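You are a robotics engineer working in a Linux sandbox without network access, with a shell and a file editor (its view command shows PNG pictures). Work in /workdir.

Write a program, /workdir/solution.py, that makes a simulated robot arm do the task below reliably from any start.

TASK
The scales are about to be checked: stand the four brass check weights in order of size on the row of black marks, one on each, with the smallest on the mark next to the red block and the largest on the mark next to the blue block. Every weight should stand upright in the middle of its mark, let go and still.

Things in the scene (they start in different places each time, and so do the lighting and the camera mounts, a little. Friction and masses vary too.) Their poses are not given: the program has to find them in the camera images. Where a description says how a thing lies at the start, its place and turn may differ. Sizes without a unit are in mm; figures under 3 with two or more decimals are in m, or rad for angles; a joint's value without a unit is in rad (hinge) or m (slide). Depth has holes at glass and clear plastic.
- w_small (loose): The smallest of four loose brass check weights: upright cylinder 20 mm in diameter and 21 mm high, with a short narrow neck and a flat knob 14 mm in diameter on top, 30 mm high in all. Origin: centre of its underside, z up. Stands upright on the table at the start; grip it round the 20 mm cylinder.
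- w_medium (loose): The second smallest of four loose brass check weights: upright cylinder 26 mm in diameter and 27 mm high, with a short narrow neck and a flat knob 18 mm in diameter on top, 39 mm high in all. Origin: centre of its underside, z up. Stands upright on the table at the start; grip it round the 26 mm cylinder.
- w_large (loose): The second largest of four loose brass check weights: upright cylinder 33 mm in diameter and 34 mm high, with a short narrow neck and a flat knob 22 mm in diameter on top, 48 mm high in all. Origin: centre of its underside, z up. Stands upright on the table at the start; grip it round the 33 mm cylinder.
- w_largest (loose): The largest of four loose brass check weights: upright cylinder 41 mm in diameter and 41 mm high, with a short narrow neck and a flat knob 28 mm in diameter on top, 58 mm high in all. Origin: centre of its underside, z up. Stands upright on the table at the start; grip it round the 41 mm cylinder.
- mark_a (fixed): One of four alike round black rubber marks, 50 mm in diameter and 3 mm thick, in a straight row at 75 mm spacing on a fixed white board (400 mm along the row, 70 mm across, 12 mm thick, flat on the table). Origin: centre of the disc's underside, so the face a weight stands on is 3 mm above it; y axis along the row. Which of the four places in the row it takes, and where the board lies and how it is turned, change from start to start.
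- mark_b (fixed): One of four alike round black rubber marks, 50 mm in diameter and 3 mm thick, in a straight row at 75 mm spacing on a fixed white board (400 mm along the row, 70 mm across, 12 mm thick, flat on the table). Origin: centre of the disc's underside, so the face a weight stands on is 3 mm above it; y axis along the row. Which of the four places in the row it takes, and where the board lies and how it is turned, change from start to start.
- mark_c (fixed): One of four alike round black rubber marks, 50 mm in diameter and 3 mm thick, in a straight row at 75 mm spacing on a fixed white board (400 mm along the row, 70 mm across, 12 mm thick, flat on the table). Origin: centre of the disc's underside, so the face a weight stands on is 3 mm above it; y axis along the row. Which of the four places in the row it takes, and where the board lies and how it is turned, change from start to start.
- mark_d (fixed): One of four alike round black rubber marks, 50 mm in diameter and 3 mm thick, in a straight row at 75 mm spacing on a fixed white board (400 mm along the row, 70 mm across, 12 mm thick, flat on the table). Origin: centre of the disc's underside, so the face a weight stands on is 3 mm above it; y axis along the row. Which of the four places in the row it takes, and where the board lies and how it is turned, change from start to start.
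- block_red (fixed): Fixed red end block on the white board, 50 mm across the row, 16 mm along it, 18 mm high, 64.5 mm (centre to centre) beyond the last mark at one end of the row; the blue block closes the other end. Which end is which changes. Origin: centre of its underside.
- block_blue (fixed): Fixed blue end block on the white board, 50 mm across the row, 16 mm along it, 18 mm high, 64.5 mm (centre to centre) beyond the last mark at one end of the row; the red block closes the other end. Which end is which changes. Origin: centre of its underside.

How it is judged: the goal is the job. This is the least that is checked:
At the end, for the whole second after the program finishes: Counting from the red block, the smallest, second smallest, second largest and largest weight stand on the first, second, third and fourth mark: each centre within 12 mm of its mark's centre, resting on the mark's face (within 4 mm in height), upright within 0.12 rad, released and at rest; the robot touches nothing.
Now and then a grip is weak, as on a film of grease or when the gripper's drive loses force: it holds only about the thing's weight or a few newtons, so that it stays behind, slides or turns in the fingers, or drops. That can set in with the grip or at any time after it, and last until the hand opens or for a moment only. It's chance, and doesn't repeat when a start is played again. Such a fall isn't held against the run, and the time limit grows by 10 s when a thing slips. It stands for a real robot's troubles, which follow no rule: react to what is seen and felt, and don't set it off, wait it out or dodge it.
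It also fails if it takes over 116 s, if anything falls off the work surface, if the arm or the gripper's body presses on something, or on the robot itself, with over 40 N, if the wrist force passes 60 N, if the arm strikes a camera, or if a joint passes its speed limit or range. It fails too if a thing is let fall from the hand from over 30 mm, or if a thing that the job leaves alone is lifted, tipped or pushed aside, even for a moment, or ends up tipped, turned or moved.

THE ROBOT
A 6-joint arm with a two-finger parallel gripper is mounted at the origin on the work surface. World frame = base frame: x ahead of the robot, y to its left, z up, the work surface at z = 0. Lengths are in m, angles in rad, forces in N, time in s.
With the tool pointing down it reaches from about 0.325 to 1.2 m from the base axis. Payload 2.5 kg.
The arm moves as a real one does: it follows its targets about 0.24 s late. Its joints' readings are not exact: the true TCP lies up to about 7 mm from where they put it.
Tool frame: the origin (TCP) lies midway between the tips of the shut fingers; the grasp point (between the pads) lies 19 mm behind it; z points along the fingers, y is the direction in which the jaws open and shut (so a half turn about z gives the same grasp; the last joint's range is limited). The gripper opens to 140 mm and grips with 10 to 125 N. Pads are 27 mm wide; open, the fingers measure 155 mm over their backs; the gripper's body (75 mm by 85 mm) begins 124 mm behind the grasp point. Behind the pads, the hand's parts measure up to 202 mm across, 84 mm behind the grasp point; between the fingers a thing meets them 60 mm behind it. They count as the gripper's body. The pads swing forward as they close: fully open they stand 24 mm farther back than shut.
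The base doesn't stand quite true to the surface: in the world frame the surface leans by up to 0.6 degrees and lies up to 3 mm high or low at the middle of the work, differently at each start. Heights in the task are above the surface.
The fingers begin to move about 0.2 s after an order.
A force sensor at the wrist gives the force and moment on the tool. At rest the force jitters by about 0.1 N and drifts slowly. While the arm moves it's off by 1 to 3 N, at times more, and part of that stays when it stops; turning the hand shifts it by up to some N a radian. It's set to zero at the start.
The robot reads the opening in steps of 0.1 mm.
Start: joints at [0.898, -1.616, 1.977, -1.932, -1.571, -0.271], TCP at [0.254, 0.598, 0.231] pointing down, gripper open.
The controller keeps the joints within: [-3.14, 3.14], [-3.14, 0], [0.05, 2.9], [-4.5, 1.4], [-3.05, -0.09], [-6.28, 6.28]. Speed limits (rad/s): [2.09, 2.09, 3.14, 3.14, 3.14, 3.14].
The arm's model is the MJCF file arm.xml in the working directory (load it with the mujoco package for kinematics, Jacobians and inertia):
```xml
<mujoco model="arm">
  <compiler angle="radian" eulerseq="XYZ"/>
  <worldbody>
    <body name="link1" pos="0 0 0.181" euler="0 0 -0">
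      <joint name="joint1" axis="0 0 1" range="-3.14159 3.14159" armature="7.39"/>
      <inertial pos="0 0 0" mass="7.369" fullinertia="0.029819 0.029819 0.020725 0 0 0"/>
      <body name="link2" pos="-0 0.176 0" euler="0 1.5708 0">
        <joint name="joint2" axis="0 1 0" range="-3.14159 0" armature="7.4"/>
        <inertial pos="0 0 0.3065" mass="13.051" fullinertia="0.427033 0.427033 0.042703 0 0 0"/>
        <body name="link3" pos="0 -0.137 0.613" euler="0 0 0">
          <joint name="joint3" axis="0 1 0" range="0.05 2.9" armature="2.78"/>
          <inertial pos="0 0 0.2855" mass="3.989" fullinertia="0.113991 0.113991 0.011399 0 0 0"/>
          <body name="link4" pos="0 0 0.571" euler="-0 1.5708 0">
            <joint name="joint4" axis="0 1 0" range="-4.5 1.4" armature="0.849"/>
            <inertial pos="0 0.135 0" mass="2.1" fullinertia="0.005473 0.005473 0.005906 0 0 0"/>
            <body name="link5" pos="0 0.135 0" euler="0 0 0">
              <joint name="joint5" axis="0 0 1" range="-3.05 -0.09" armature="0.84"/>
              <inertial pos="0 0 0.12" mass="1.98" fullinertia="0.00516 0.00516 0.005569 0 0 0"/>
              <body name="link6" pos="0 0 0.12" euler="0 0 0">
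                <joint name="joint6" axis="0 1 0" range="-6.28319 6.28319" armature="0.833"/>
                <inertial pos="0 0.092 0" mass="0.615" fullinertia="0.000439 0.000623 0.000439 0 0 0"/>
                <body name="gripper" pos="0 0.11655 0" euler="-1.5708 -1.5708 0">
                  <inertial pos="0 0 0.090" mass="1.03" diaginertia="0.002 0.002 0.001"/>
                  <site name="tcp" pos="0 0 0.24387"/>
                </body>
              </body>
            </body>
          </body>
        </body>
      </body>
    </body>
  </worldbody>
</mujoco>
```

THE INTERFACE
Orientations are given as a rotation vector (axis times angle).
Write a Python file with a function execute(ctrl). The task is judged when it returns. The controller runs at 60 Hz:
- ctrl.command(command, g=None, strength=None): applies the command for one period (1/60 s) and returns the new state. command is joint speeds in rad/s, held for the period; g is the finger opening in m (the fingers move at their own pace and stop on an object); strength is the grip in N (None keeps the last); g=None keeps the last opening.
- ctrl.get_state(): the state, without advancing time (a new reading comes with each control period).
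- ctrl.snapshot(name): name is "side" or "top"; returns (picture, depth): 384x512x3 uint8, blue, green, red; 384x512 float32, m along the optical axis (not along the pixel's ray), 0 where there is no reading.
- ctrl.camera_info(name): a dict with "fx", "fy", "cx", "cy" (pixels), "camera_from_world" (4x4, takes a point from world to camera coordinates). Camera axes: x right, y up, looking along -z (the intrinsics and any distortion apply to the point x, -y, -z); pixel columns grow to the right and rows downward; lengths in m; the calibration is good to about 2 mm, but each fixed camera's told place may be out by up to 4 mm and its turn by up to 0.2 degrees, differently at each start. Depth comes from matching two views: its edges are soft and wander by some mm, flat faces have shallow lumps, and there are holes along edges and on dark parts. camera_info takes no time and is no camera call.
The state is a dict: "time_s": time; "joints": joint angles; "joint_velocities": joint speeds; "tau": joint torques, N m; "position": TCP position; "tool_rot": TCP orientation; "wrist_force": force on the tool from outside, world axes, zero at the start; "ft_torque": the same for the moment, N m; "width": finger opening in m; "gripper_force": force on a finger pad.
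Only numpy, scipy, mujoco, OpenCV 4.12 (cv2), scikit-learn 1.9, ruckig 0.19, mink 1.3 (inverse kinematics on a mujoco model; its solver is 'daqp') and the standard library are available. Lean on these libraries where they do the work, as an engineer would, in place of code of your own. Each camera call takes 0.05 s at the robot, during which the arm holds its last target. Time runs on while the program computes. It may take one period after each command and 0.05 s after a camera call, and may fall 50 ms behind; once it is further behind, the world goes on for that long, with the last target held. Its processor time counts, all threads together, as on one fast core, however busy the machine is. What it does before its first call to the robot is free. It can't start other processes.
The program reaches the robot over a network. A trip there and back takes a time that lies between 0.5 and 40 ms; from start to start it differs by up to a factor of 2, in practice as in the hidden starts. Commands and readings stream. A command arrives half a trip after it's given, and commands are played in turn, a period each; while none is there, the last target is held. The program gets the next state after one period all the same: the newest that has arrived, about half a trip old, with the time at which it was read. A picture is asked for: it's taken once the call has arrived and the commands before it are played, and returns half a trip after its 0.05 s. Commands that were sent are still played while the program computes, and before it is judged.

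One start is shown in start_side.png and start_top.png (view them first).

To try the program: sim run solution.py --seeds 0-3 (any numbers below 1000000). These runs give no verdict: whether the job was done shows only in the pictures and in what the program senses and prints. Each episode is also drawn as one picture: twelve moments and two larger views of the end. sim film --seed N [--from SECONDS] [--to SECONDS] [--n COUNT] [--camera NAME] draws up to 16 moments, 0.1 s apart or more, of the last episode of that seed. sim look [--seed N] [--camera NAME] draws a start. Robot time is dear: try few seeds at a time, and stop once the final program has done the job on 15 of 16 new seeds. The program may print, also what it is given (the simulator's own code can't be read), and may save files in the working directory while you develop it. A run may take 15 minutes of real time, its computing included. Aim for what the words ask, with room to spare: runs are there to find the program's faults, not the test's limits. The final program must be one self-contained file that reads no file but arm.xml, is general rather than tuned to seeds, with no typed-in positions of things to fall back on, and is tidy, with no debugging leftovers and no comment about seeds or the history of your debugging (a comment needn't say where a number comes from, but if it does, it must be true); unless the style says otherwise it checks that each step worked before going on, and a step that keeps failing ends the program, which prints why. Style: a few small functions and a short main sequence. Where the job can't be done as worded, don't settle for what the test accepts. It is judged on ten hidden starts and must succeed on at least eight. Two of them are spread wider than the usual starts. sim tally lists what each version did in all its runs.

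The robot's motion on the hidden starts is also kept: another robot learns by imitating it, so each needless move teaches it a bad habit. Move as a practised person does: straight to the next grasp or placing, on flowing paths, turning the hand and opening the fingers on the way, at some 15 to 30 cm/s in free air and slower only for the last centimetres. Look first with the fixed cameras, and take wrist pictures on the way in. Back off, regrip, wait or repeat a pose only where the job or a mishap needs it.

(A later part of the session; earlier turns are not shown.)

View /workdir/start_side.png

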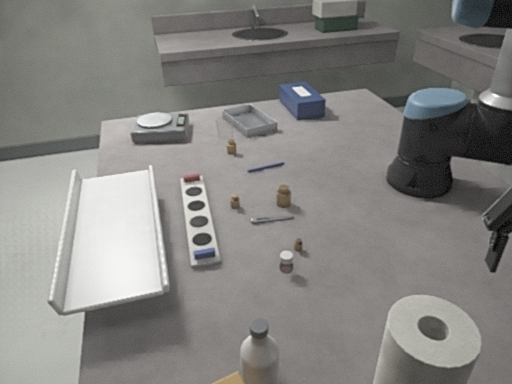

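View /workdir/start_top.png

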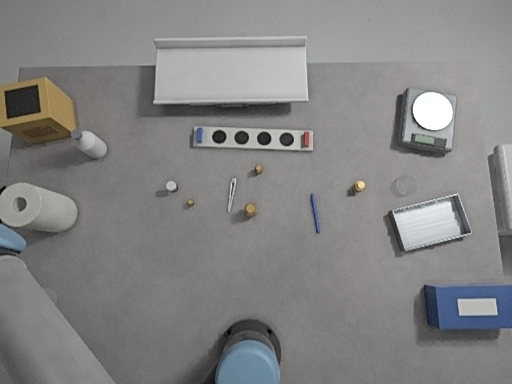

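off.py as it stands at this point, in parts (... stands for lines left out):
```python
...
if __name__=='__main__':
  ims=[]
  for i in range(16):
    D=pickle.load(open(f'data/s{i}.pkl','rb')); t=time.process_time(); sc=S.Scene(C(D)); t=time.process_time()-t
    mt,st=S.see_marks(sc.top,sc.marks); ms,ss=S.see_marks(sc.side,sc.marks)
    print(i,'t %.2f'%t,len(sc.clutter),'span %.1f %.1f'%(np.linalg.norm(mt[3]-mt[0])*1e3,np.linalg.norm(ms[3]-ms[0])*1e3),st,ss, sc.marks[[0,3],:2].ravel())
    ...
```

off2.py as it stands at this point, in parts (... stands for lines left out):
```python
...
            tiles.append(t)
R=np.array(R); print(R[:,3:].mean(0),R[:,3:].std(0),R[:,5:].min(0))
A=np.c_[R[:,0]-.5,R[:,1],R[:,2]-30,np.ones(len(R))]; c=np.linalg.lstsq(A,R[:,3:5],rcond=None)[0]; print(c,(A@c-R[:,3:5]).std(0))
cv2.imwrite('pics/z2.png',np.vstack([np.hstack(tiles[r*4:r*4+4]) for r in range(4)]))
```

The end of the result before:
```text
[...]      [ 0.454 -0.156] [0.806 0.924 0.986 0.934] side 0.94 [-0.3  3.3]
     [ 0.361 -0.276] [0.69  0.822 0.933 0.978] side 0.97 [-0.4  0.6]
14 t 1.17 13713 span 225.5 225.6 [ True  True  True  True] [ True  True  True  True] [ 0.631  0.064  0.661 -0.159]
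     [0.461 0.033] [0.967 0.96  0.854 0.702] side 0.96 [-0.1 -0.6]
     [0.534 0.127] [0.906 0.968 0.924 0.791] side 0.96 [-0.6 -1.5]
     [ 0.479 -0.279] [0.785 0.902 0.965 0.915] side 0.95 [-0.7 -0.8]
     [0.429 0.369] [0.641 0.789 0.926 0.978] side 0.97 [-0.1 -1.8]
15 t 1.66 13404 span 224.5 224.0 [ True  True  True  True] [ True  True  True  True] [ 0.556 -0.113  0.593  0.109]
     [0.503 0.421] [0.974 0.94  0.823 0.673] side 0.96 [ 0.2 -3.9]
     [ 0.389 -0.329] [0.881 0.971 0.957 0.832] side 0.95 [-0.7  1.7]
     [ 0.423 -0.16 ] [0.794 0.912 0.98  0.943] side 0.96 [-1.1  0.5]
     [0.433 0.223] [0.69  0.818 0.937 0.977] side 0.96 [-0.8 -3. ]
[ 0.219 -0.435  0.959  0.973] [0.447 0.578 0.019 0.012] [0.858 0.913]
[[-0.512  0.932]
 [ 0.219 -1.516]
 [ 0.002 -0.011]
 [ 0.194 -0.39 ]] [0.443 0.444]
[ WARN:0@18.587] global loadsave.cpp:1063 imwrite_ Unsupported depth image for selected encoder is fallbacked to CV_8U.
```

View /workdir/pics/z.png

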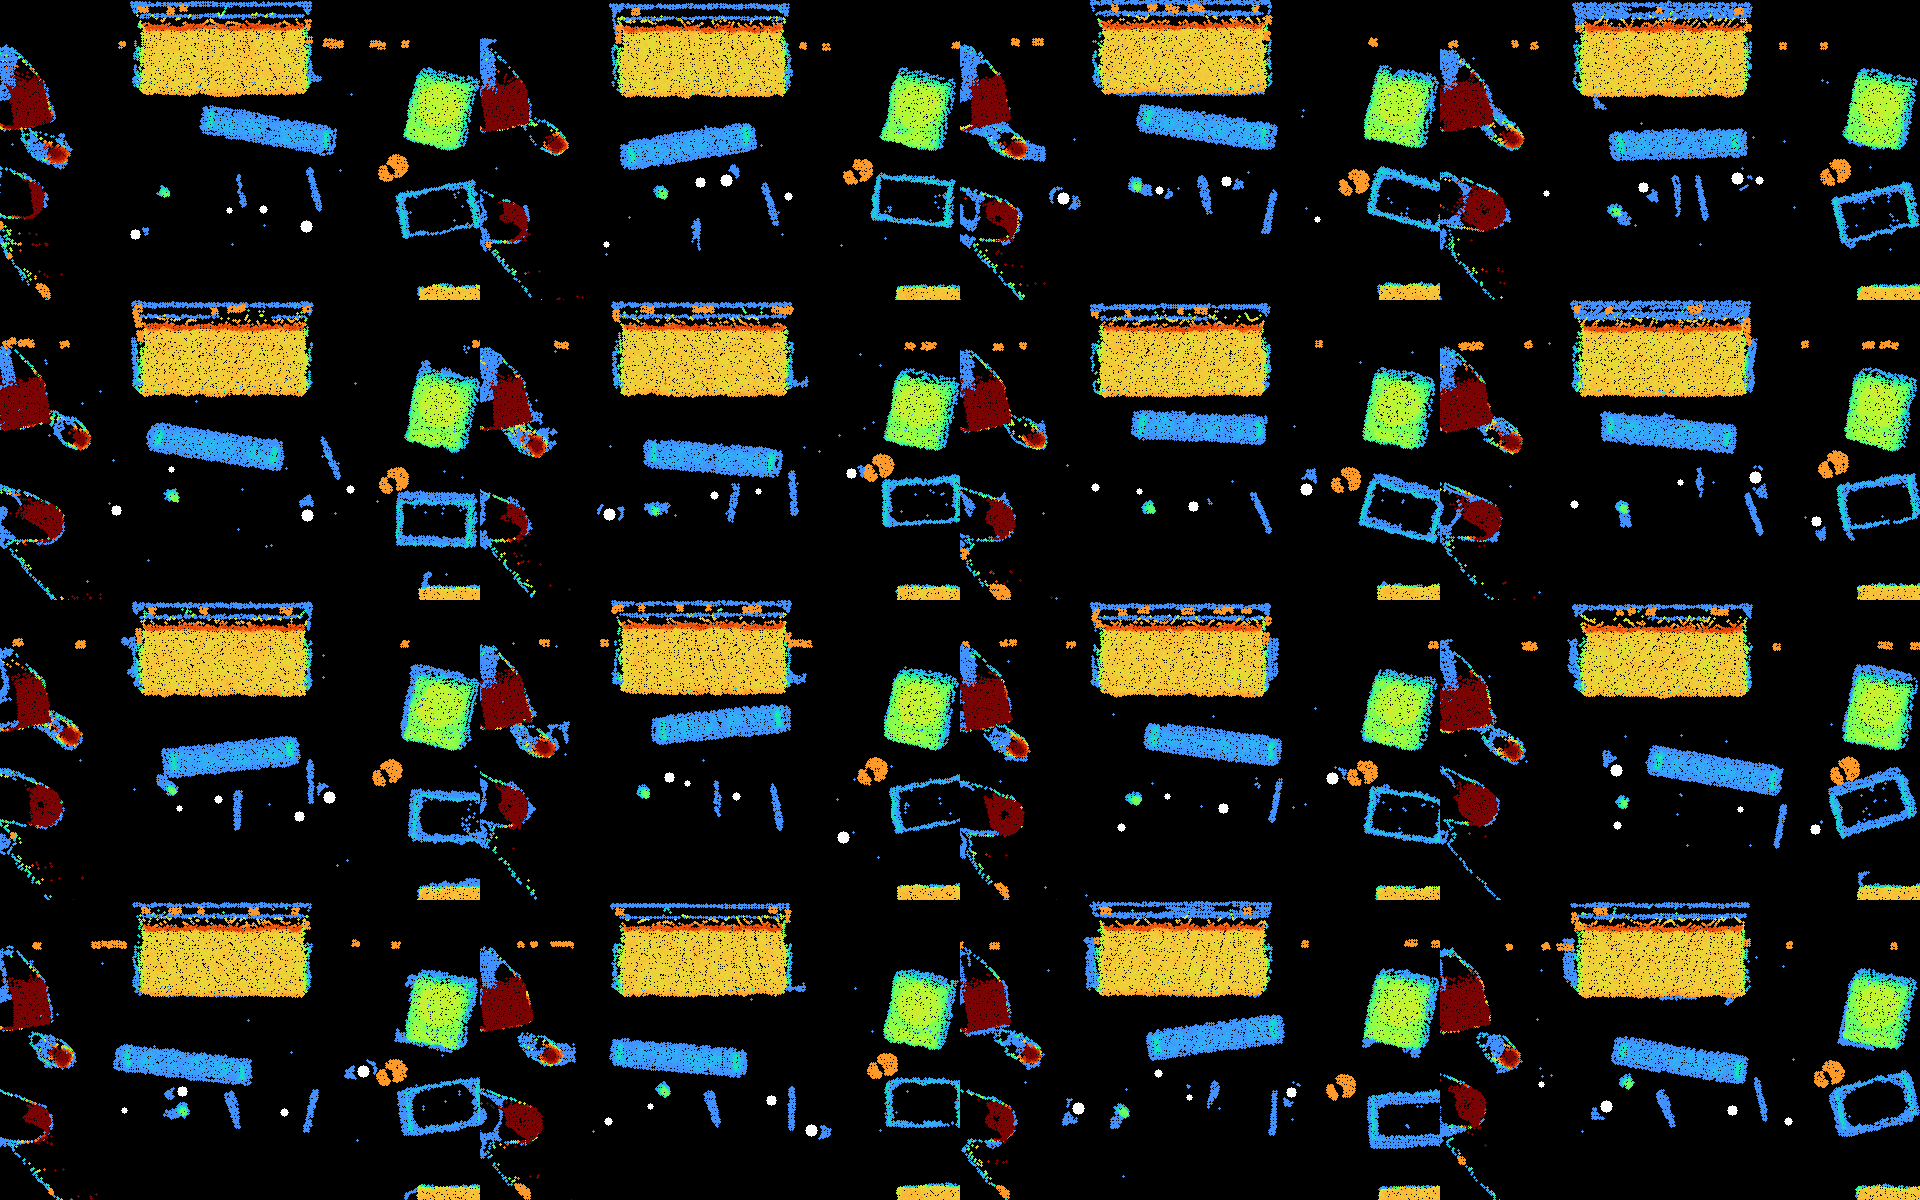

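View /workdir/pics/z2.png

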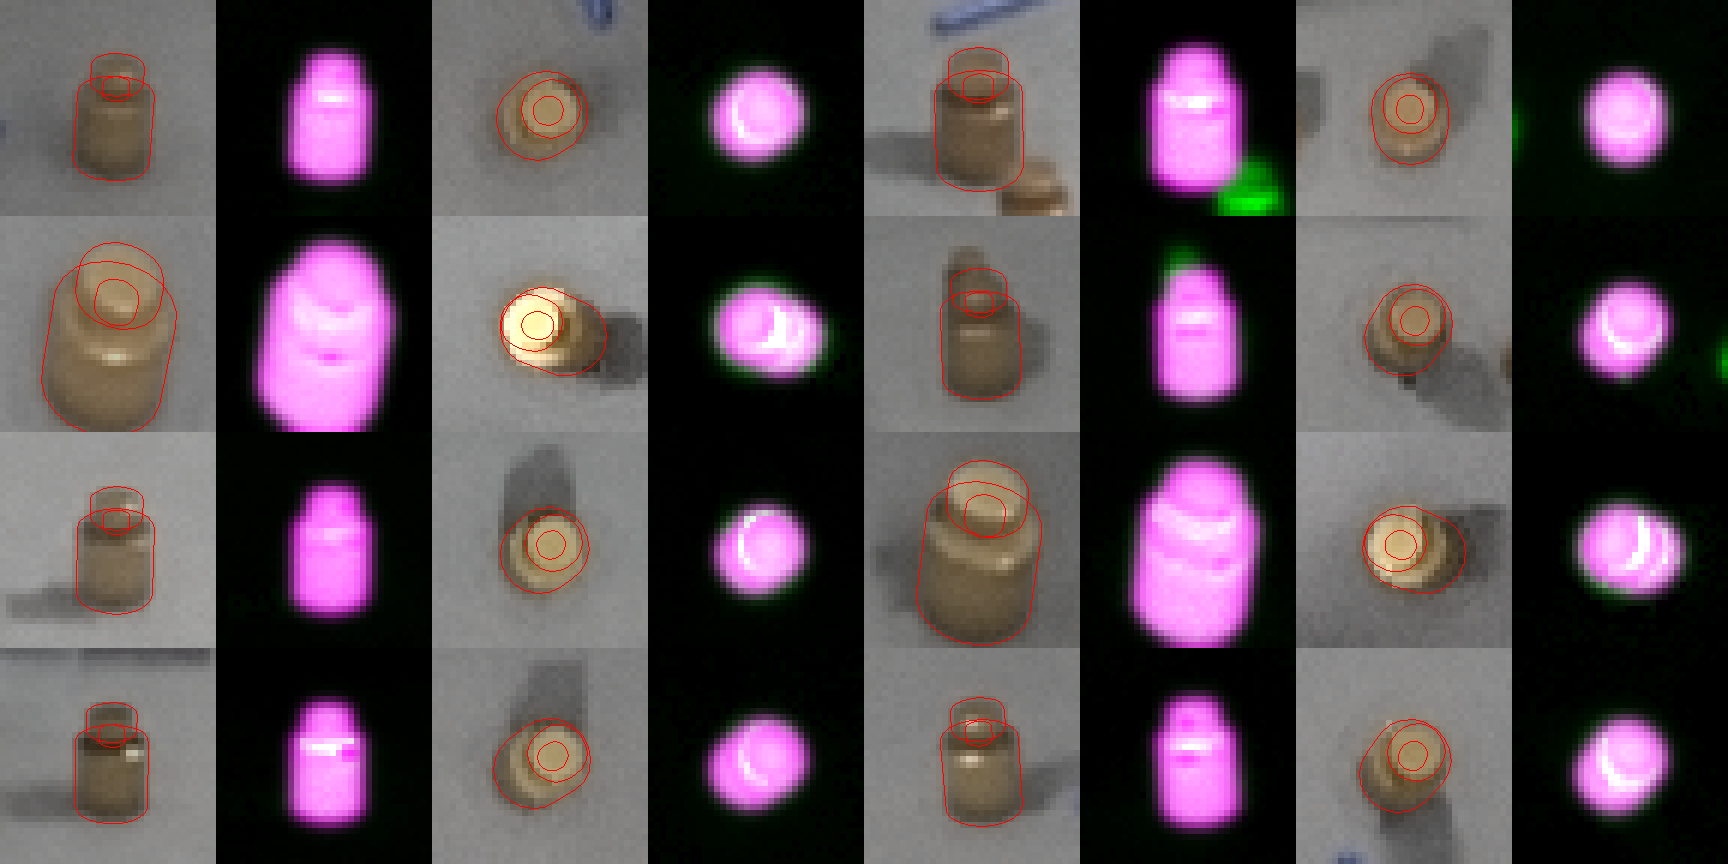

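```bash
cd /workdir; python - <<'E'
s=open('solution.py').read()
a=s.index("    def slide(self"); b=s.index("def blobs")
s=s[:a]+'''    def displacement(self, point, shift, directions):
        """The move of a point, along two given directions, that shifts its image so."""
        directions = 0.001 * np.array(directions)
        slopes = self.project(point + directions) - self.project(point)
        return np.linalg.solve(slopes.T, shift) @ directions


'''+s[b:]
s=s.replace("camera.slide(weight.middle, shift)), score","camera.displacement(weight.middle, shift, LEVEL)), score")
s=s.replace("JOINT_SPEEDS =","LEVEL = np.eye(3)[:2]\nJOINT_SPEEDS =").replace("a, b = np.eye(3)[:2] if","a, b = LEVEL if")
s=s.replace("window=None, blur=1.0","window=None, blur=1.2")
s=s.replace("        image, self.depth = self.ctrl.snapshot(self.name)\n","        image, depth = self.ctrl.snapshot(self.name)\n        self.depth = cv2.medianBlur(depth, 3)\n")
a=s.index("def find_clutter"); b=s.index("class Scene")
s=s[:a]+'''def find_clutter(top, weights):
    """Top points of everything on the table but the weights and the robot."""
    def grown(mask, size):
        return cv2.dilate(mask.astype(np.uint8), np.ones((size, size))) > 0

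    brass = top.draw([s for w in weights for s in w.solids()], 0, top.depth.shape[::-1], 1.0) > 0.1
    robot = (top.depth > 0) & (top.depth < top.origin[2] - 0.35)
    free = ~grown(brass, 5) & ~grown(robot, 13)
    solid = top.points(free)
    # Glass leaves broad holes in the depth.
    holes = cv2.morphologyEx((top.depth == 0).astype(np.uint8), cv2.MORPH_OPEN, np.ones((5, 5)))
    glass = top.cast(np.argwhere(free & (holes > 0))[:, ::-1], GLASS_HEIGHT / 2) + GLASS_HEIGHT / 2 * UP
    # Long thin things lie too flat for depth, but stand out from the table in colour.
    contrast = np.abs(top.image - cv2.medianBlur(cv2.convertScaleAbs(top.image), 11)).max(axis=2)
    lines = free & (cv2.blur(contrast, (2, 2)) > 11)
    _, labels, stats, _ = cv2.connectedComponentsWithStats(lines.astype(np.uint8))
    long = np.hypot(stats[:, cv2.CC_STAT_WIDTH], stats[:, cv2.CC_STAT_HEIGHT]) > 24
    flat = top.cast(np.argwhere(lines & long[labels])[:, ::-1], 0.005) + 0.005 * UP
    points = np.vstack([solid[solid[:, 2] > 0.01], glass, flat])
    points = points[np.hypot(points[:, 0], points[:, 1]) > 0.31]
    points = points[np.argsort(-points[:, 2])]
    cells = np.round(points[:, :2] / 0.006) @ [4096, 1]
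    return points[np.unique(cells, return_index=True)[1]]


'''+s[b:]
s=s.replace('find_clutter(self.top, self.weights, ctrl.get_state()["position"])','find_clutter(self.top, self.weights)')
s=s.replace('''    def support(self''','''    def obstacles(self, weight=None, near=None):
        """Points on everything but this weight, optionally only those near a place."""
        others = self.others(weight) if weight else self.weights
        points = np.vstack([self.clutter] + [solid for other in others for solid in other.solids()])
        return points if near is None else points[np.linalg.norm(points - near, axis=1) < 0.45]

    def on_mark(self, index):
        weight = self.weights[index]
        return weight.upright and np.linalg.norm(weight.base - self.marks[index]) < ON_MARK

    def support(self''')
s+='''
    def confirm(self, weights):
        """Check from the side that weights stand about where they are thought to, and refine that."""
        self.side.shoot()
        for weight in weights:
            pose, score = self.see(self.side, weight, 4)
            if score < SURE_MATCH or np.linalg.norm(pose.base - weight.base) > ON_MARK:
                return False
        return True

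    def survey(self):
        """Find the weights again from above, with the arm out of the way."""
        self.top.shoot()
        self.side.shoot()
        lost = []
        for weight in self.weights:
            pose, score = self.see(self.top, weight, 3)
            if weight.upright and score > SURE_MATCH and np.linalg.norm(pose.base - weight.base) < ON_MARK:
                weight.base = pose.base
            else:
                lost.append(weight)
        if lost:
            lying = [heading(angle) for angle in np.linspace(0, 2 * np.pi, 36, endpoint=False)]
            self.find_weights(lost, [UP, -UP] + lying)
        self.clutter = find_clutter(self.top, self.weights)

    def free_spot(self, weight):
        """A clear place on the table, in easy reach and not far from the weight."""
        spots = np.array([radius * heading(angle) for radius in np.arange(0.38, 0.58, 0.02)
                          for angle in np.arange(-0.8, 0.8, 0.05)])
        room = cKDTree(self.obstacles(weight)[:, :2]).query(spots[:, :2])[0]
        return spots[np.argmax(np.minimum(room, 0.1) - 0.1 * np.linalg.norm(spots - weight.base, axis=1))]


# ------------------------------------------------------------------ motion

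def ramp(distance, speed=SPEED, end_speed=0.0):
    """Share of a smooth move that is done at each control period."""
    distance = max(distance, 1e-4)
    move, trajectory = InputParameter(1), Trajectory(1)
    move.target_position, move.target_velocity = [distance], [end_speed]
    move.max_velocity, move.max_acceleration, move.max_jerk = [speed], [1.0], [6.0]
    Ruckig(1).calculate(move, trajectory)
    times = np.linspace(0, trajectory.duration, int(trajectory.duration / DT) + 2)[1:]
    return np.array([trajectory.at_time(t)[0][0] for t in times]) / distance


def overlay(*ramps):
    """Put (delay, ramp) pairs on one time line, a column each."""
    length = max(delay + len(shares) for delay, shares in ramps)
    return np.column_stack([np.r_[np.zeros(delay), shares, np.ones(length - delay - len(shares))]
                            for delay, shares in ramps])


class Arm:
    """Streams hand poses, given in the table frame, and watches the grip and the wrist force."""

    def __init__(self, ctrl):
        model = mujoco.MjModel.from_xml_path("arm.xml")
        self.joints = mink.Configuration(model)
        self.task = mink.FrameTask("tcp", "site", position_cost=1.0, orientation_cost=0.5)
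        self.limits = [mink.ConfigurationLimit(model),
                       mink.VelocityLimit(model, {f"joint{i + 1}": v for i, v in enumerate(JOINT_SPEEDS)})]
        self.ctrl, self.state = ctrl, ctrl.get_state()
        self.joints.update(self.state["joints"])
        self.position = np.array(self.state["position"])
        self.rotation = Rotation.from_rotvec(self.state["tool_rot"]).as_matrix()
        self.home = self.position, self.rotation
        self.velocity = np.zeros(3)
        self.opening = self.state["width"]
        self.plane = np.zeros(3)        # the table in the world frame
        self.error = np.zeros(3)        # where the hand is seen, less where its joints put it
        self.grasp_width = None         # finger opening on the weight in hand
        self.forces = deque([self.state["wrist_force"]], maxlen=20)

    def frame_shift(self, position):
        return self.error - UP * (self.plane @ [position[0], position[1], 1])

    @property
    def measured(self):
        return self.state["position"] + self.frame_shift(self.state["position"])

    @property
    def push(self):
        """How much the force on the hand has just changed."""
        return self.forces[-1] - np.median(self.forces, axis=0)

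    def calibrate(self, plane, error):
        before = self.frame_shift(self.position)
        self.plane, self.error = plane, error
        self.position = self.position + self.frame_shift(self.position) - before

    def step(self, position, rotation=None):
        self.velocity, self.position = position - self.position, position
        self.rotation = self.rotation if rotation is None else rotation
        self.task.set_target(mink.SE3.from_rotation_and_translation(
            mink.SO3.from_matrix(self.rotation), position - self.frame_shift(position)))
        speeds = mink.solve_ik(self.joints, [self.task], DT, "daqp", damping=1e-6, limits=self.limits)
        self.joints.integrate_inplace(speeds, DT)
        self.state = self.ctrl.command(speeds, g=self.opening, strength=GRIP)
        self.forces.append(self.state["wrist_force"])

    def wait(self, done, seconds):
        """Hold the target until a condition is met; say whether it was."""
        for _ in range(int(seconds / DT)):
            if done():
                return True
            self.step(self.position)
        return done()

    def settle(self, within):
        if not self.wait(lambda: np.linalg.norm(self.measured - self.position) < within, 1.5):
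            raise Mishap("the hand did not reach its target")

    def watch(self):
        if np.linalg.norm(self.push) > BUMP:
            self.step(self.measured + 0.003 * UP)
            raise Mishap("the hand bumped into something")
        if self.grasp_width and self.state["width"] < self.grasp_width - 0.003:
            for _ in range(12):
                self.step(self.position + 0.75 * self.velocity)
            raise Slip("the weight slipped in the fingers")

    def descend(self, goal, touch_range=None):
        """Go down to a point, lining up first; with a range, creep on until something is touched."""
        start, way = self.position, goal - self.position
        shares = overlay((0, ramp(np.linalg.norm(way[:2]))),
                         (0, ramp(abs(way[2]), 0.12, CREEP if touch_range else 0.0)))
        path = start + shares[:, [0, 0, 1]] * way
        if touch_range:
            path = np.vstack([path, goal - np.arange(0, touch_range, CREEP * DT)[1:, None] * UP])
        for point in path:
            self.step(point)
            slow = self.measured[2] < goal[2] + 0.003
            if touch_range and self.push[2] > (TOUCH if slow else 2 * TOUCH):
                self.step(np.r_[point[:2], self.measured[2] + 0.0004])
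                return
            self.watch()

    def travel(self, obstacles, goal, rotation, opening=None, floor=0.0, hang=0.0):
        """Rise, cross and sink in one flowing move, no higher than the things on the way demand."""
        start, way, first = self.position, goal - self.position, Rotation.from_matrix(self.rotation)
        turn = (Rotation.from_matrix(rotation) * first.inv()).as_rotvec()
        length = max(np.linalg.norm(way[:2]), np.linalg.norm(turn) * SPEED / TURN_SPEED)
        cross = ramp(length)
        stations = np.linspace(0, 1, int(length / 0.015) + 2)
        pointings = (Rotation.from_rotvec(np.outer(stations, turn)) * first).apply(UP)
        lowest = safe_heights(obstacles, start + np.outer(stations, way), pointings,
                              opening or self.state["width"], hang)
        lowest = np.interp(cross, stations, np.maximum(lowest, floor))
        summit = max(lowest.max(), start[2], goal[2])
        up, down = summit - start[2], summit - goal[2]
        rise, sink, ticks = ramp(up), ramp(down), np.arange(len(cross))

        # Start across as soon as the rise allows, and down as soon as the crossing allows.
        under_way, short = cross * length > 0.003, (1 - cross) * length > 0.003
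        go = (np.searchsorted(start[2] + up * rise, lowest - 1e-4) - ticks)[under_way].max(initial=0)
        wait = (ticks - np.searchsorted(down * sink, summit - lowest + 1e-4))[short].max(initial=0)
        drop = max(go + wait, len(rise) if up > 0.001 else 0)
        clear = go + ticks[lowest > goal[2]].max(initial=0)
        spare = go + len(cross) - max(clear, drop)
        if spare > len(sink):
            drop, sink = max(clear, drop), np.interp(np.linspace(0, 1, spare), np.linspace(0, 1, len(sink)), sink)
        else:
            drop = max(drop, go + len(cross) - len(sink))

        for risen, crossed, sunk in overlay((0, rise), (go, cross), (drop, sink)):
            if opening and crossed > 0:
                self.opening = opening
            self.step(start + [*(crossed * way[:2]), risen * up - sunk * down],
                      (Rotation.from_rotvec(crossed * turn) * first).as_matrix())
            self.watch()

    def nearest_turn(self, jaws, pointing=-UP):
        """Of the two hand rotations that give a grasp, the one nearer to the present one."""
        return hand_rotation(jaws if jaws @ self.rotation[:, 1] >= 0 else -jaws, pointing)


def safe_heights(obstacles, places, pointings, opening, hang):
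    """Lowest fingertip height that clears the obstacles at each place; the hand is a stack of discs."""
    heights = np.zeros(len(places))
    for behind, radius in ((-hang, opening / 2 + 0.012), (0.068, opening / 2 + 0.035),
                           (0.14, 0.07), (0.22, 0.06), (0.3, 0.18)):
        rise = -behind * pointings[:, 2] - radius * np.linalg.norm(pointings[:, :2], axis=1)
        points = obstacles[obstacles[:, 2] > rise.min()]
        below = cdist((places - behind * pointings)[:, :2], points[:, :2]) < radius + MARGIN
        heights = np.maximum(heights, (below * points[:, 2]).max(axis=1, initial=0) + MARGIN - rise)
    return heights


# ------------------------------------------------------------------ handling

def look(arm, camera):
    """Take a picture as the hand slows down; return where the hand was in it."""
    arm.settle(0.003)
    before = arm.measured
    camera.shoot()
    arm.state = arm.ctrl.get_state()
    return (before + arm.measured) / 2


def correct_aim(arm, scene):
    """Find the fingertips in the side picture and learn how far off the joints put them."""
    side = scene.side
    tip = look(arm, side)
    boxes = hand_boxes(arm.state["width"])
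    fingers = [tip + np.array(list(product(*box.T))) @ arm.rotation.T for box in boxes[:4]]
    ends = np.vstack([finger[1::2] for finger in fingers[:2]])
    window = np.vstack([ends, ends - 0.015 * arm.rotation[:, 2]])
    shift, score = side.match(-np.clip(side.grey, 60, 105), fingers, 6, window=window, blur=0.6)
    if score > FINGER_MATCH:
        sight = unit(tip - side.origin)
        error = side.displacement(tip, shift, [across(sight), np.cross(sight, across(sight))])
        arm.calibrate(arm.plane, arm.error + error)


def open_view(arm, scene, point):
    """The hand rotation that lets the side camera see between the fingers."""
    return arm.nearest_turn(across(point - scene.side.origin))


def best_turn(arm, scene, weight, tip):
    """The upright hand rotation with room for the fingers that least blocks the side camera."""
    points = scene.obstacles(weight, near=tip)
    points = points[(np.linalg.norm((points - tip)[:, :2], axis=1) < 0.12)]
    best = across(tip - scene.side.origin)
    options = []
    for angle in np.linspace(-np.pi / 2, np.pi / 2, 18, endpoint=False):
        rotation = arm.nearest_turn(Rotation.from_rotvec(angle * UP).apply(best))
        room = clearance(points, tip, rotation, weight.diameter + JAW_ROOM)
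        options.append((min(room, 0.014) - 0.004 * abs(angle), rotation))
    return max(options, key=lambda option: option[0])[1]


def grip(arm, weight):
    """Close gently and check by width and force that the weight is held."""
    for opening in np.arange(arm.opening, weight.diameter - 0.004, -0.1 * DT):
        arm.opening = opening
        arm.step(arm.position)
    arm.opening = 0.0
    firm = arm.wait(lambda: arm.state["gripper_force"] > 0.7 * GRIP, 0.8)
    arm.wait(lambda: False, 0.05)
    if not firm or abs(arm.state["width"] - weight.diameter) > 0.004:
        release(arm, weight)
        raise Mishap(f"no firm grip on the {weight.name} weight")
    arm.grasp_width = arm.state["width"]


def release(arm, weight):
    arm.grasp_width, arm.opening = None, weight.diameter + JAW_ROOM
    if not arm.wait(lambda: arm.state["width"] > arm.opening - 0.008, 1.5):
        raise GiveUp("the fingers do not open")


def pick(arm, scene, weight, tip, rotation):
    """Take a weight with the fingertips at a pose; return its base and axis in the tool frame."""
    opening = weight.diameter + JAW_ROOM
    over = tip + (np.vstack(weight.solids())[:, 2].max() - weight.base[2] * weight.upright + 0.012) * UP
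    over[2] -= (tip[2] - weight.base[2]) * weight.upright
    arm.travel(scene.obstacles(), over, rotation, opening)
    correct_aim(arm, scene)
    if weight.upright:
        arm.descend(tip)
        arm.settle(0.006)
    else:
        # Too low to do by sight: feel for the table, then leave room for the pads to swing.
        arm.descend(tip + 0.007 * UP, touch_range=0.013)
        arm.descend(arm.position + 0.003 * UP)
        arm.settle(0.001)
    grip(arm, weight)
    return (weight.base - tip) @ rotation, weight.axis @ rotation


def carry(arm, scene, weight, goal, rotation, hang, floor):
    """Travel with a weight, going higher if it slides down but stays in the fingers."""
    while True:
        try:
            return arm.travel(scene.obstacles(weight), goal, rotation, floor=floor, hang=hang)
        except Slip:
            arm.wait(lambda: arm.state["width"] < 0.004, 0.4)
            if arm.state["width"] < 0.004:
                arm.grasp_width = None
                raise Mishap(f"the {weight.name} weight slipped out of the fingers") from None
            arm.grasp_width = arm.state["width"]
            goal, hang = goal + (weight.height - hang) * UP, weight.height


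def put(arm, scene, weight, hold, base, rotation, floor):
    """Carry the weight in hand to a place, set it down by touch and let go."""
    placed = replace(weight, base=base, axis=rotation @ hold[1])
    tip = base - rotation @ hold[0]
    carry(arm, scene, weight, tip + HOVER * UP, rotation, tip[2] - np.vstack(placed.solids())[:, 2].min(), floor)

    # See how it sits in the fingers: to one side, or lower if it has slid.
    held = replace(placed, base=look(arm, scene.side) + rotation @ hold[0])
    others = [solid for other in scene.others(weight) for solid in other.solids()]
    shift, score = scene.side.match(scene.side.brass, held.solids(), 5 + int(weight.height / 0.005), others)
    aside, early = np.zeros(3), 0.015
    if score > GOOD_MATCH:
        seen = scene.side.displacement(held.middle, shift, [across(tip - scene.side.origin), UP])
        aside, early = seen * [1, 1, 0], 0.004 + max(-seen[2], 0) + 0.008 * (score < SURE_MATCH)

    arm.descend(tip - aside + early * UP, touch_range=early + 0.005)
    release(arm, weight)
    weight.base, weight.axis = placed.base, placed.axis


def move_upright(arm, scene, weight, base):
    """Take a standing weight from above and stand it at a place."""
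    height = max(0.0075, 0.3 * weight.shoulder) * UP
    tip = weight.base + height
    hold = pick(arm, scene, weight, tip, best_turn(arm, scene, weight, tip))
    put(arm, scene, weight, hold, base, best_turn(arm, scene, weight, base + height),
        floor=weight.base[2] + weight.height)
    if not scene.confirm([weight]):
        raise Mishap(f"the {weight.name} weight does not stand where it was put")


def stand_up(arm, scene, weight):
    """Grip a lying weight with the hand at 45 degrees: half a turn of the wrist then stands it up."""
    corner = PAD_HALF * np.sqrt(0.5)
    ground = weight.base - weight.diameter / 2 * UP
    tip = ground + (corner + 0.002) * weight.axis + corner * UP
    rotation = arm.nearest_turn(across(weight.axis), -unit(UP + weight.axis))
    wrist = tip - 0.36 * rotation[:, 2]
    room = clearance(scene.obstacles(weight, near=tip), tip, rotation, weight.diameter + JAW_ROOM)
    if room < 0.003 or min(np.hypot(*wrist[:2]), np.hypot(*tip[:2])) < 0.34:
        return lay_aside(arm, scene, weight)
    hold = pick(arm, scene, weight, tip, rotation)
    spin = Rotation.from_rotvec(-np.copysign(np.pi - 0.002, arm.joints.q[5]) * UP).as_matrix()
    put(arm, scene, weight, hold, ground + weight.axis * weight.height / 2, rotation @ spin, floor=0.07)
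    weight.axis = UP
    arm.travel(scene.obstacles(), arm.position + weight.height * UP, arm.rotation)
    if not scene.confirm([weight]):
        raise Mishap(f"the {weight.name} weight did not stand up")


def lay_aside(arm, scene, weight):
    """Move a lying weight to a clear place, its knob away from the robot, where it can be stood up."""
    rotation = arm.nearest_turn(across(weight.axis))
    tip = weight.base + weight.axis * weight.shoulder / 2 - weight.diameter / 2 * UP
    points = scene.obstacles(weight, near=tip)
    for raised in np.arange(0, weight.diameter / 2, 0.002):
        if clearance(points, tip + raised * UP, rotation, weight.diameter + JAW_ROOM) > 0:
            break
    else:
        raise GiveUp(f"there is no room for the fingers beside the fallen {weight.name} weight")
    hold = pick(arm, scene, weight, tip + raised * UP, rotation)
    spot = scene.free_spot(weight)
    outward = unit(spot)
    put(arm, scene, weight, hold, spot + weight.diameter / 2 * UP,
        hand_rotation(np.sign(rotation[:, 1] @ across(weight.axis)) * across(outward)), floor=0.05)


def advance(arm, scene, waiting):
    """Do the next useful thing for the weights that are not yet on their marks, largest first."""
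    for weight in (scene.weights[index] for index in waiting):
        if weight.axis[2] < -0.9:
            raise GiveUp(f"the {weight.name} weight stands on its knob")
        if not weight.upright:
            return stand_up(arm, scene, weight)
    for index in waiting:
        weight, mark = scene.weights[index], scene.marks[index]
        if all(np.linalg.norm(other.base - mark) > 0.055 for other in scene.others(weight)):
            return move_upright(arm, scene, weight, mark)
    weight = min((scene.weights[index] for index in waiting),
                 key=lambda w: np.linalg.norm(scene.marks - w.base, axis=1).min())
    move_upright(arm, scene, weight, scene.free_spot(weight))


def withdraw(arm, scene):
    """Lift the empty hand straight up, clear of the weights."""
    arm.travel(scene.obstacles(), np.r_[arm.position[:2], max(arm.position[2], 0.1)], arm.rotation)


def recover(arm, scene):
    """Free the hand, then find out where the weights are now."""
    if arm.grasp_width and not arm.wait(lambda: arm.state["width"] < 0.004, 0.3):
        arm.grasp_width = None
        arm.descend(arm.position - 0.001 * UP, touch_range=max(arm.position[2] - 0.004, 0.001))
        arm.opening = arm.state["width"] + JAW_ROOM
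        arm.wait(lambda: arm.state["width"] > arm.opening - 0.008, 1.5)
    arm.grasp_width = None
    withdraw(arm, scene)
    if all(weight.upright for weight in scene.weights) and scene.confirm(scene.weights):
        return
    arm.travel(scene.obstacles(), *arm.home, floor=0.1)
    arm.settle(0.01)
    scene.survey()


def set_out_weights(arm, scene):
    mishap = None
    for _ in range(MAX_STEPS):
        try:
            if mishap:
                recover(arm, scene)
                mishap = None
            waiting = [index for index in (3, 2, 1, 0) if not scene.on_mark(index)]
            if waiting:
                advance(arm, scene, waiting)
                continue
            withdraw(arm, scene)
            if scene.confirm(scene.weights):
                return
            raise Mishap("the row does not look right from the side")
        except Mishap as error:
            mishap = error
            print(f"{arm.state['time_s']:.1f} s: {mishap}")
    raise GiveUp("too many steps have failed")


def execute(ctrl):
    cv2.setNumThreads(1)
    arm = Arm(ctrl)
    try:
        scene = Scene(ctrl)
        arm.calibrate(scene.plane, arm.error)
        set_out_weights(arm, scene)
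        print("All four weights stand on their marks.")
    except GiveUp as reason:
        print(f"Stopped: {reason}.")
'''
s=s.replace("from dataclasses","from collections import deque\nfrom dataclasses").replace("from scipy.spatial.transform","from scipy.spatial.distance import cdist\nfrom scipy.spatial.transform")
s=s.replace("GOOD_MATCH = 0.75\nMAX_MISHAPS = 6","GOOD_MATCH, SURE_MATCH, FINGER_MATCH = 0.7, 0.85, 0.7\nMAX_STEPS = 14")
s=s.replace("JAW_ROOM =","BUMP = 15.0             # N of added force that stop a free move\nMARGIN = 0.015          # kept from things on the way\nHOVER = 0.025           # height of a carried weight over its place when it is looked at\nJAW_ROOM =")
s=s.replace('''class GiveUp''','''class Slip(Mishap):
    """The fingers have closed further on the weight in hand."""


class GiveUp''')
open('solution.py','w').write(s)
E
export OMP_NUM_THREADS=1 OPENBLAS_NUM_THREADS=1; timeout 100 python off.py | tail -15
cat > fake.py <<'E'
# kinematic stand-in: checks paths and code flow without robot time
from off import *
import mujoco, sys
from exp1 import fk
from scipy.spatial.transform import Rotation as Rot
class F(C):
    def __init__(s,D):
        super().__init__(D); s.t=0; s.q=D['state']['joints'].copy(); s.h=[s.q.copy()]*15; s.w=.14; s.g=.14; s.d=0; s.log=[]; s.st=D['state']
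    def get_state(s): return s.st
    def command(s,v,g=None,strength=None):
        s.q=s.q+v/60; s.h.append(s.q); s.t+=1/60; q=s.h[-14]; p,R=fk(q)
        s.w=max(s.w+np.clip(g-s.w,-.004,.004),s.d)
        s.st=dict(s.st,time_s=s.t,joints=q,position=p,width=s.w,gripper_force=22.*(g<s.d)); s.log.append([*fk(s.q)[0],np.abs(v).max(),*s.q]); return s.st
S.Scene.confirm=lambda s,w:True
g0=S.grip
def g(arm,w): arm.ctrl.d=w.diameter; g0(arm,w)
S.grip=g
S.correct_aim=lambda a,s:S.look(a,s.side)
b0=S.best_turn
def b(arm,sc,w,tip):
    R=b0(arm,sc,w,tip); print('  %3.0f/%2.0f'%(np.degrees(np.arccos(min(1,abs(R[:,1]@S.across(tip-sc.side.origin))))),1e3*min(.099,S.clearance(sc.obstacles(w),tip,R,w.diameter+.024))),end=''); return R
S.best_turn=b
ims=[]
for i in range(16):
    f=F(pickle.load(open(f'data/s{i}.pkl','rb'))); S.execute(f); L=np.array(f.log); v=np.linalg.norm(np.diff(L[:,:3],axis=0),axis=1)*60
    print(i,'T %.1f vmax %.2f qd %.2f rmin %.3f'%(f.t,v.max(),L[:,3].max(),np.hypot(L[:,0],L[:,1]).min()),L[:,9].min().round(1),L[:,9].max().round(1))
    im=np.full((200,1900,3),255,'u1'); x=np.arange(len(v))*.9
    cv2.polylines(im,[np.c_[x,195-L[1:,2]*800].astype('i4')],False,(255,0,0)); cv2.polylines(im,[np.c_[x,195-v*500].astype('i4')],False,(0,0,255)); ims.append(im)
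cv2.imwrite('pics/z2.png',np.vstack(ims[:6]))
E
timeout 900 python fake.py
```

View /workdir/pics/z.png

View /workdir/pics/z2.png

```text
13 t 0.67 9606 span 224.3 225.2 [ True  True  True  True] [ True  True  True  True] [0.592 0.239 0.573 0.015]
     [0.435 0.21 ] [0.954 0.962 0.872 0.72 ] side 0.98 [-1.2 -1.7]
     [0.389 0.337] [0.86  0.918 0.907 0.802] side 0.97 [-1.7 -2.6]
     [ 0.454 -0.156] [0.828 0.937 0.99  0.939] side 0.95 [-0.2  3.4]
     [ 0.361 -0.276] [0.71  0.837 0.943 0.982] side 0.97 [-0.4  0.6]
14 t 1.99 9896 span 225.5 225.6 [ True  True  True  True] [ True  True  True  True] [ 0.631  0.064  0.661 -0.159]
     [0.461 0.033] [0.969 0.96  0.862 0.714] side 0.96 [-0.  -0.5]
     [0.534 0.127] [0.918 0.969 0.927 0.801] side 0.96 [-0.5 -1.4]
     [ 0.479 -0.279] [0.804 0.912 0.967 0.921] side 0.96 [-0.6 -0.8]
     [0.429 0.369] [0.664 0.808 0.934 0.98 ] side 0.97 [-0.1 -1.7]
15 t 1.43 9376 span 224.5 224.0 [ True  True  True  True] [ True  True  True  True] [ 0.556 -0.113  0.593  0.109]
     [0.503 0.421] [0.978 0.944 0.833 0.684] side 0.96 [ 0.2 -3.8]
     [ 0.389 -0.329] [0.897 0.975 0.96  0.843] side 0.96 [-0.7  1.6]
     [ 0.423 -0.16 ] [0.814 0.924 0.984 0.948] side 0.96 [-1.1  0.6]
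     [0.433 0.223] [0.711 0.835 0.945 0.98 ] side 0.97 [-0.7 -3. ]
    0/17    0/15    0/74   10/12    0/37    0/ 7   20/15    0/ 8All four weights stand on their marks.
0 T 38.8 vmax 0.40 qd 0.92 rmin 0.340 -2.1 -0.3
    0/30    0/15    0/24    0/13    0/18    0/ 8    0/99    0/ 7All four weights stand on their marks.
1 T 36.9 vmax 0.39 qd 0.89 rmin 0.466 -2.1 -0.3
    0/59    0/13    0/23    0/12    0/34    0/ 7    0/33    0/ 7All four weights stand on their marks.
2 T 36.6 vmax 0.39 qd 0.72 rmin 0.498 -2.4 -0.3
    0/18    0/14    0/34    0/13    0/40    0/10    0/47    0/ 8All four weights stand on their marks.
3 T 36.7 vmax 0.39 qd 0.76 rmin 0.435 -2.1 -0.3
    0/64    0/15    0/72    0/10    0/22    0/ 9   30/15    0/ 5All four weights stand on their marks.
4 T 38.6 vmax 0.39 qd 1.47 rmin 0.362 -2.2 -0.3
    0/71    0/13    0/18    0/11    0/28    0/ 9    0/13    0/ 7All four weights stand on their marks.
5 T 34.9 vmax 0.39 qd 0.83 rmin 0.467 -2.3 -0.3
    0/53    0/15    0/27    0/11    0/97    0/ 9   10/18    0/ 6All four weights stand on their marks.
6 T 37.7 vmax 0.40 qd 0.81 rmin 0.393 -2.2 -0.3
   40/17    0/14    0/39   10/12    0/95   20/ 8    0/31    0/ 6All four weights stand on their marks.
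7 T 39.6 vmax 0.39 qd 1.03 rmin 0.426 -2.8 -0.3
    0/21    0/15   20/16    0/12    0/28    0/ 8    0/15    0/ 6All four weights stand on their marks.
8 T 35.3 vmax 0.39 qd 0.87 rmin 0.386 -2.4 -0.3
    0/87    0/14    0/25    0/12    0/14    0/ 8    0/61    0/ 8All four weights stand on their marks.
9 T 37.5 vmax 0.39 qd 1.02 rmin 0.306 -2.4 -0.3
    0/25    0/14    0/25    0/11    0/31   20/11    0/46    0/ 8All four weights stand on their marks.
10 T 37.3 vmax 0.39 qd 1.05 rmin 0.399 -2.3 -0.3
   10/15    0/15    0/30    0/13   10/13    0/10    0/21    0/ 6All four weights stand on their marks.
11 T 36.4 vmax 0.39 qd 0.72 rmin 0.422 -2.4 -0.3
    0/23    0/13   60/15    0/ 9    0/52    0/ 7    0/58    0/ 8All four weights stand on their marks.
12 T 37.6 vmax 0.39 qd 1.79 rmin 0.413 -2.3 -0.2
    0/35    0/14    0/29    0/11    0/55    0/ 9   10/13    0/ 8All four weights stand on their marks.
13 T 36.6 vmax 0.39 qd 0.96 rmin 0.325 -2.3 -0.3
    0/78    0/14    0/22    0/12   50/15    0/ 8    0/39    0/ 6All four weights stand on their marks.
14 T 34.7 vmax 0.39 qd 1.81 rmin 0.462 -2.2 -0.3
   30/17    0/15    0/38    0/14    0/50    0/ 9    0/50   10/ 8All four weights stand on their marks.
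15 T 37.2 vmax 0.39 qd 0.91 rmin 0.452 -2.3 -0.3
```

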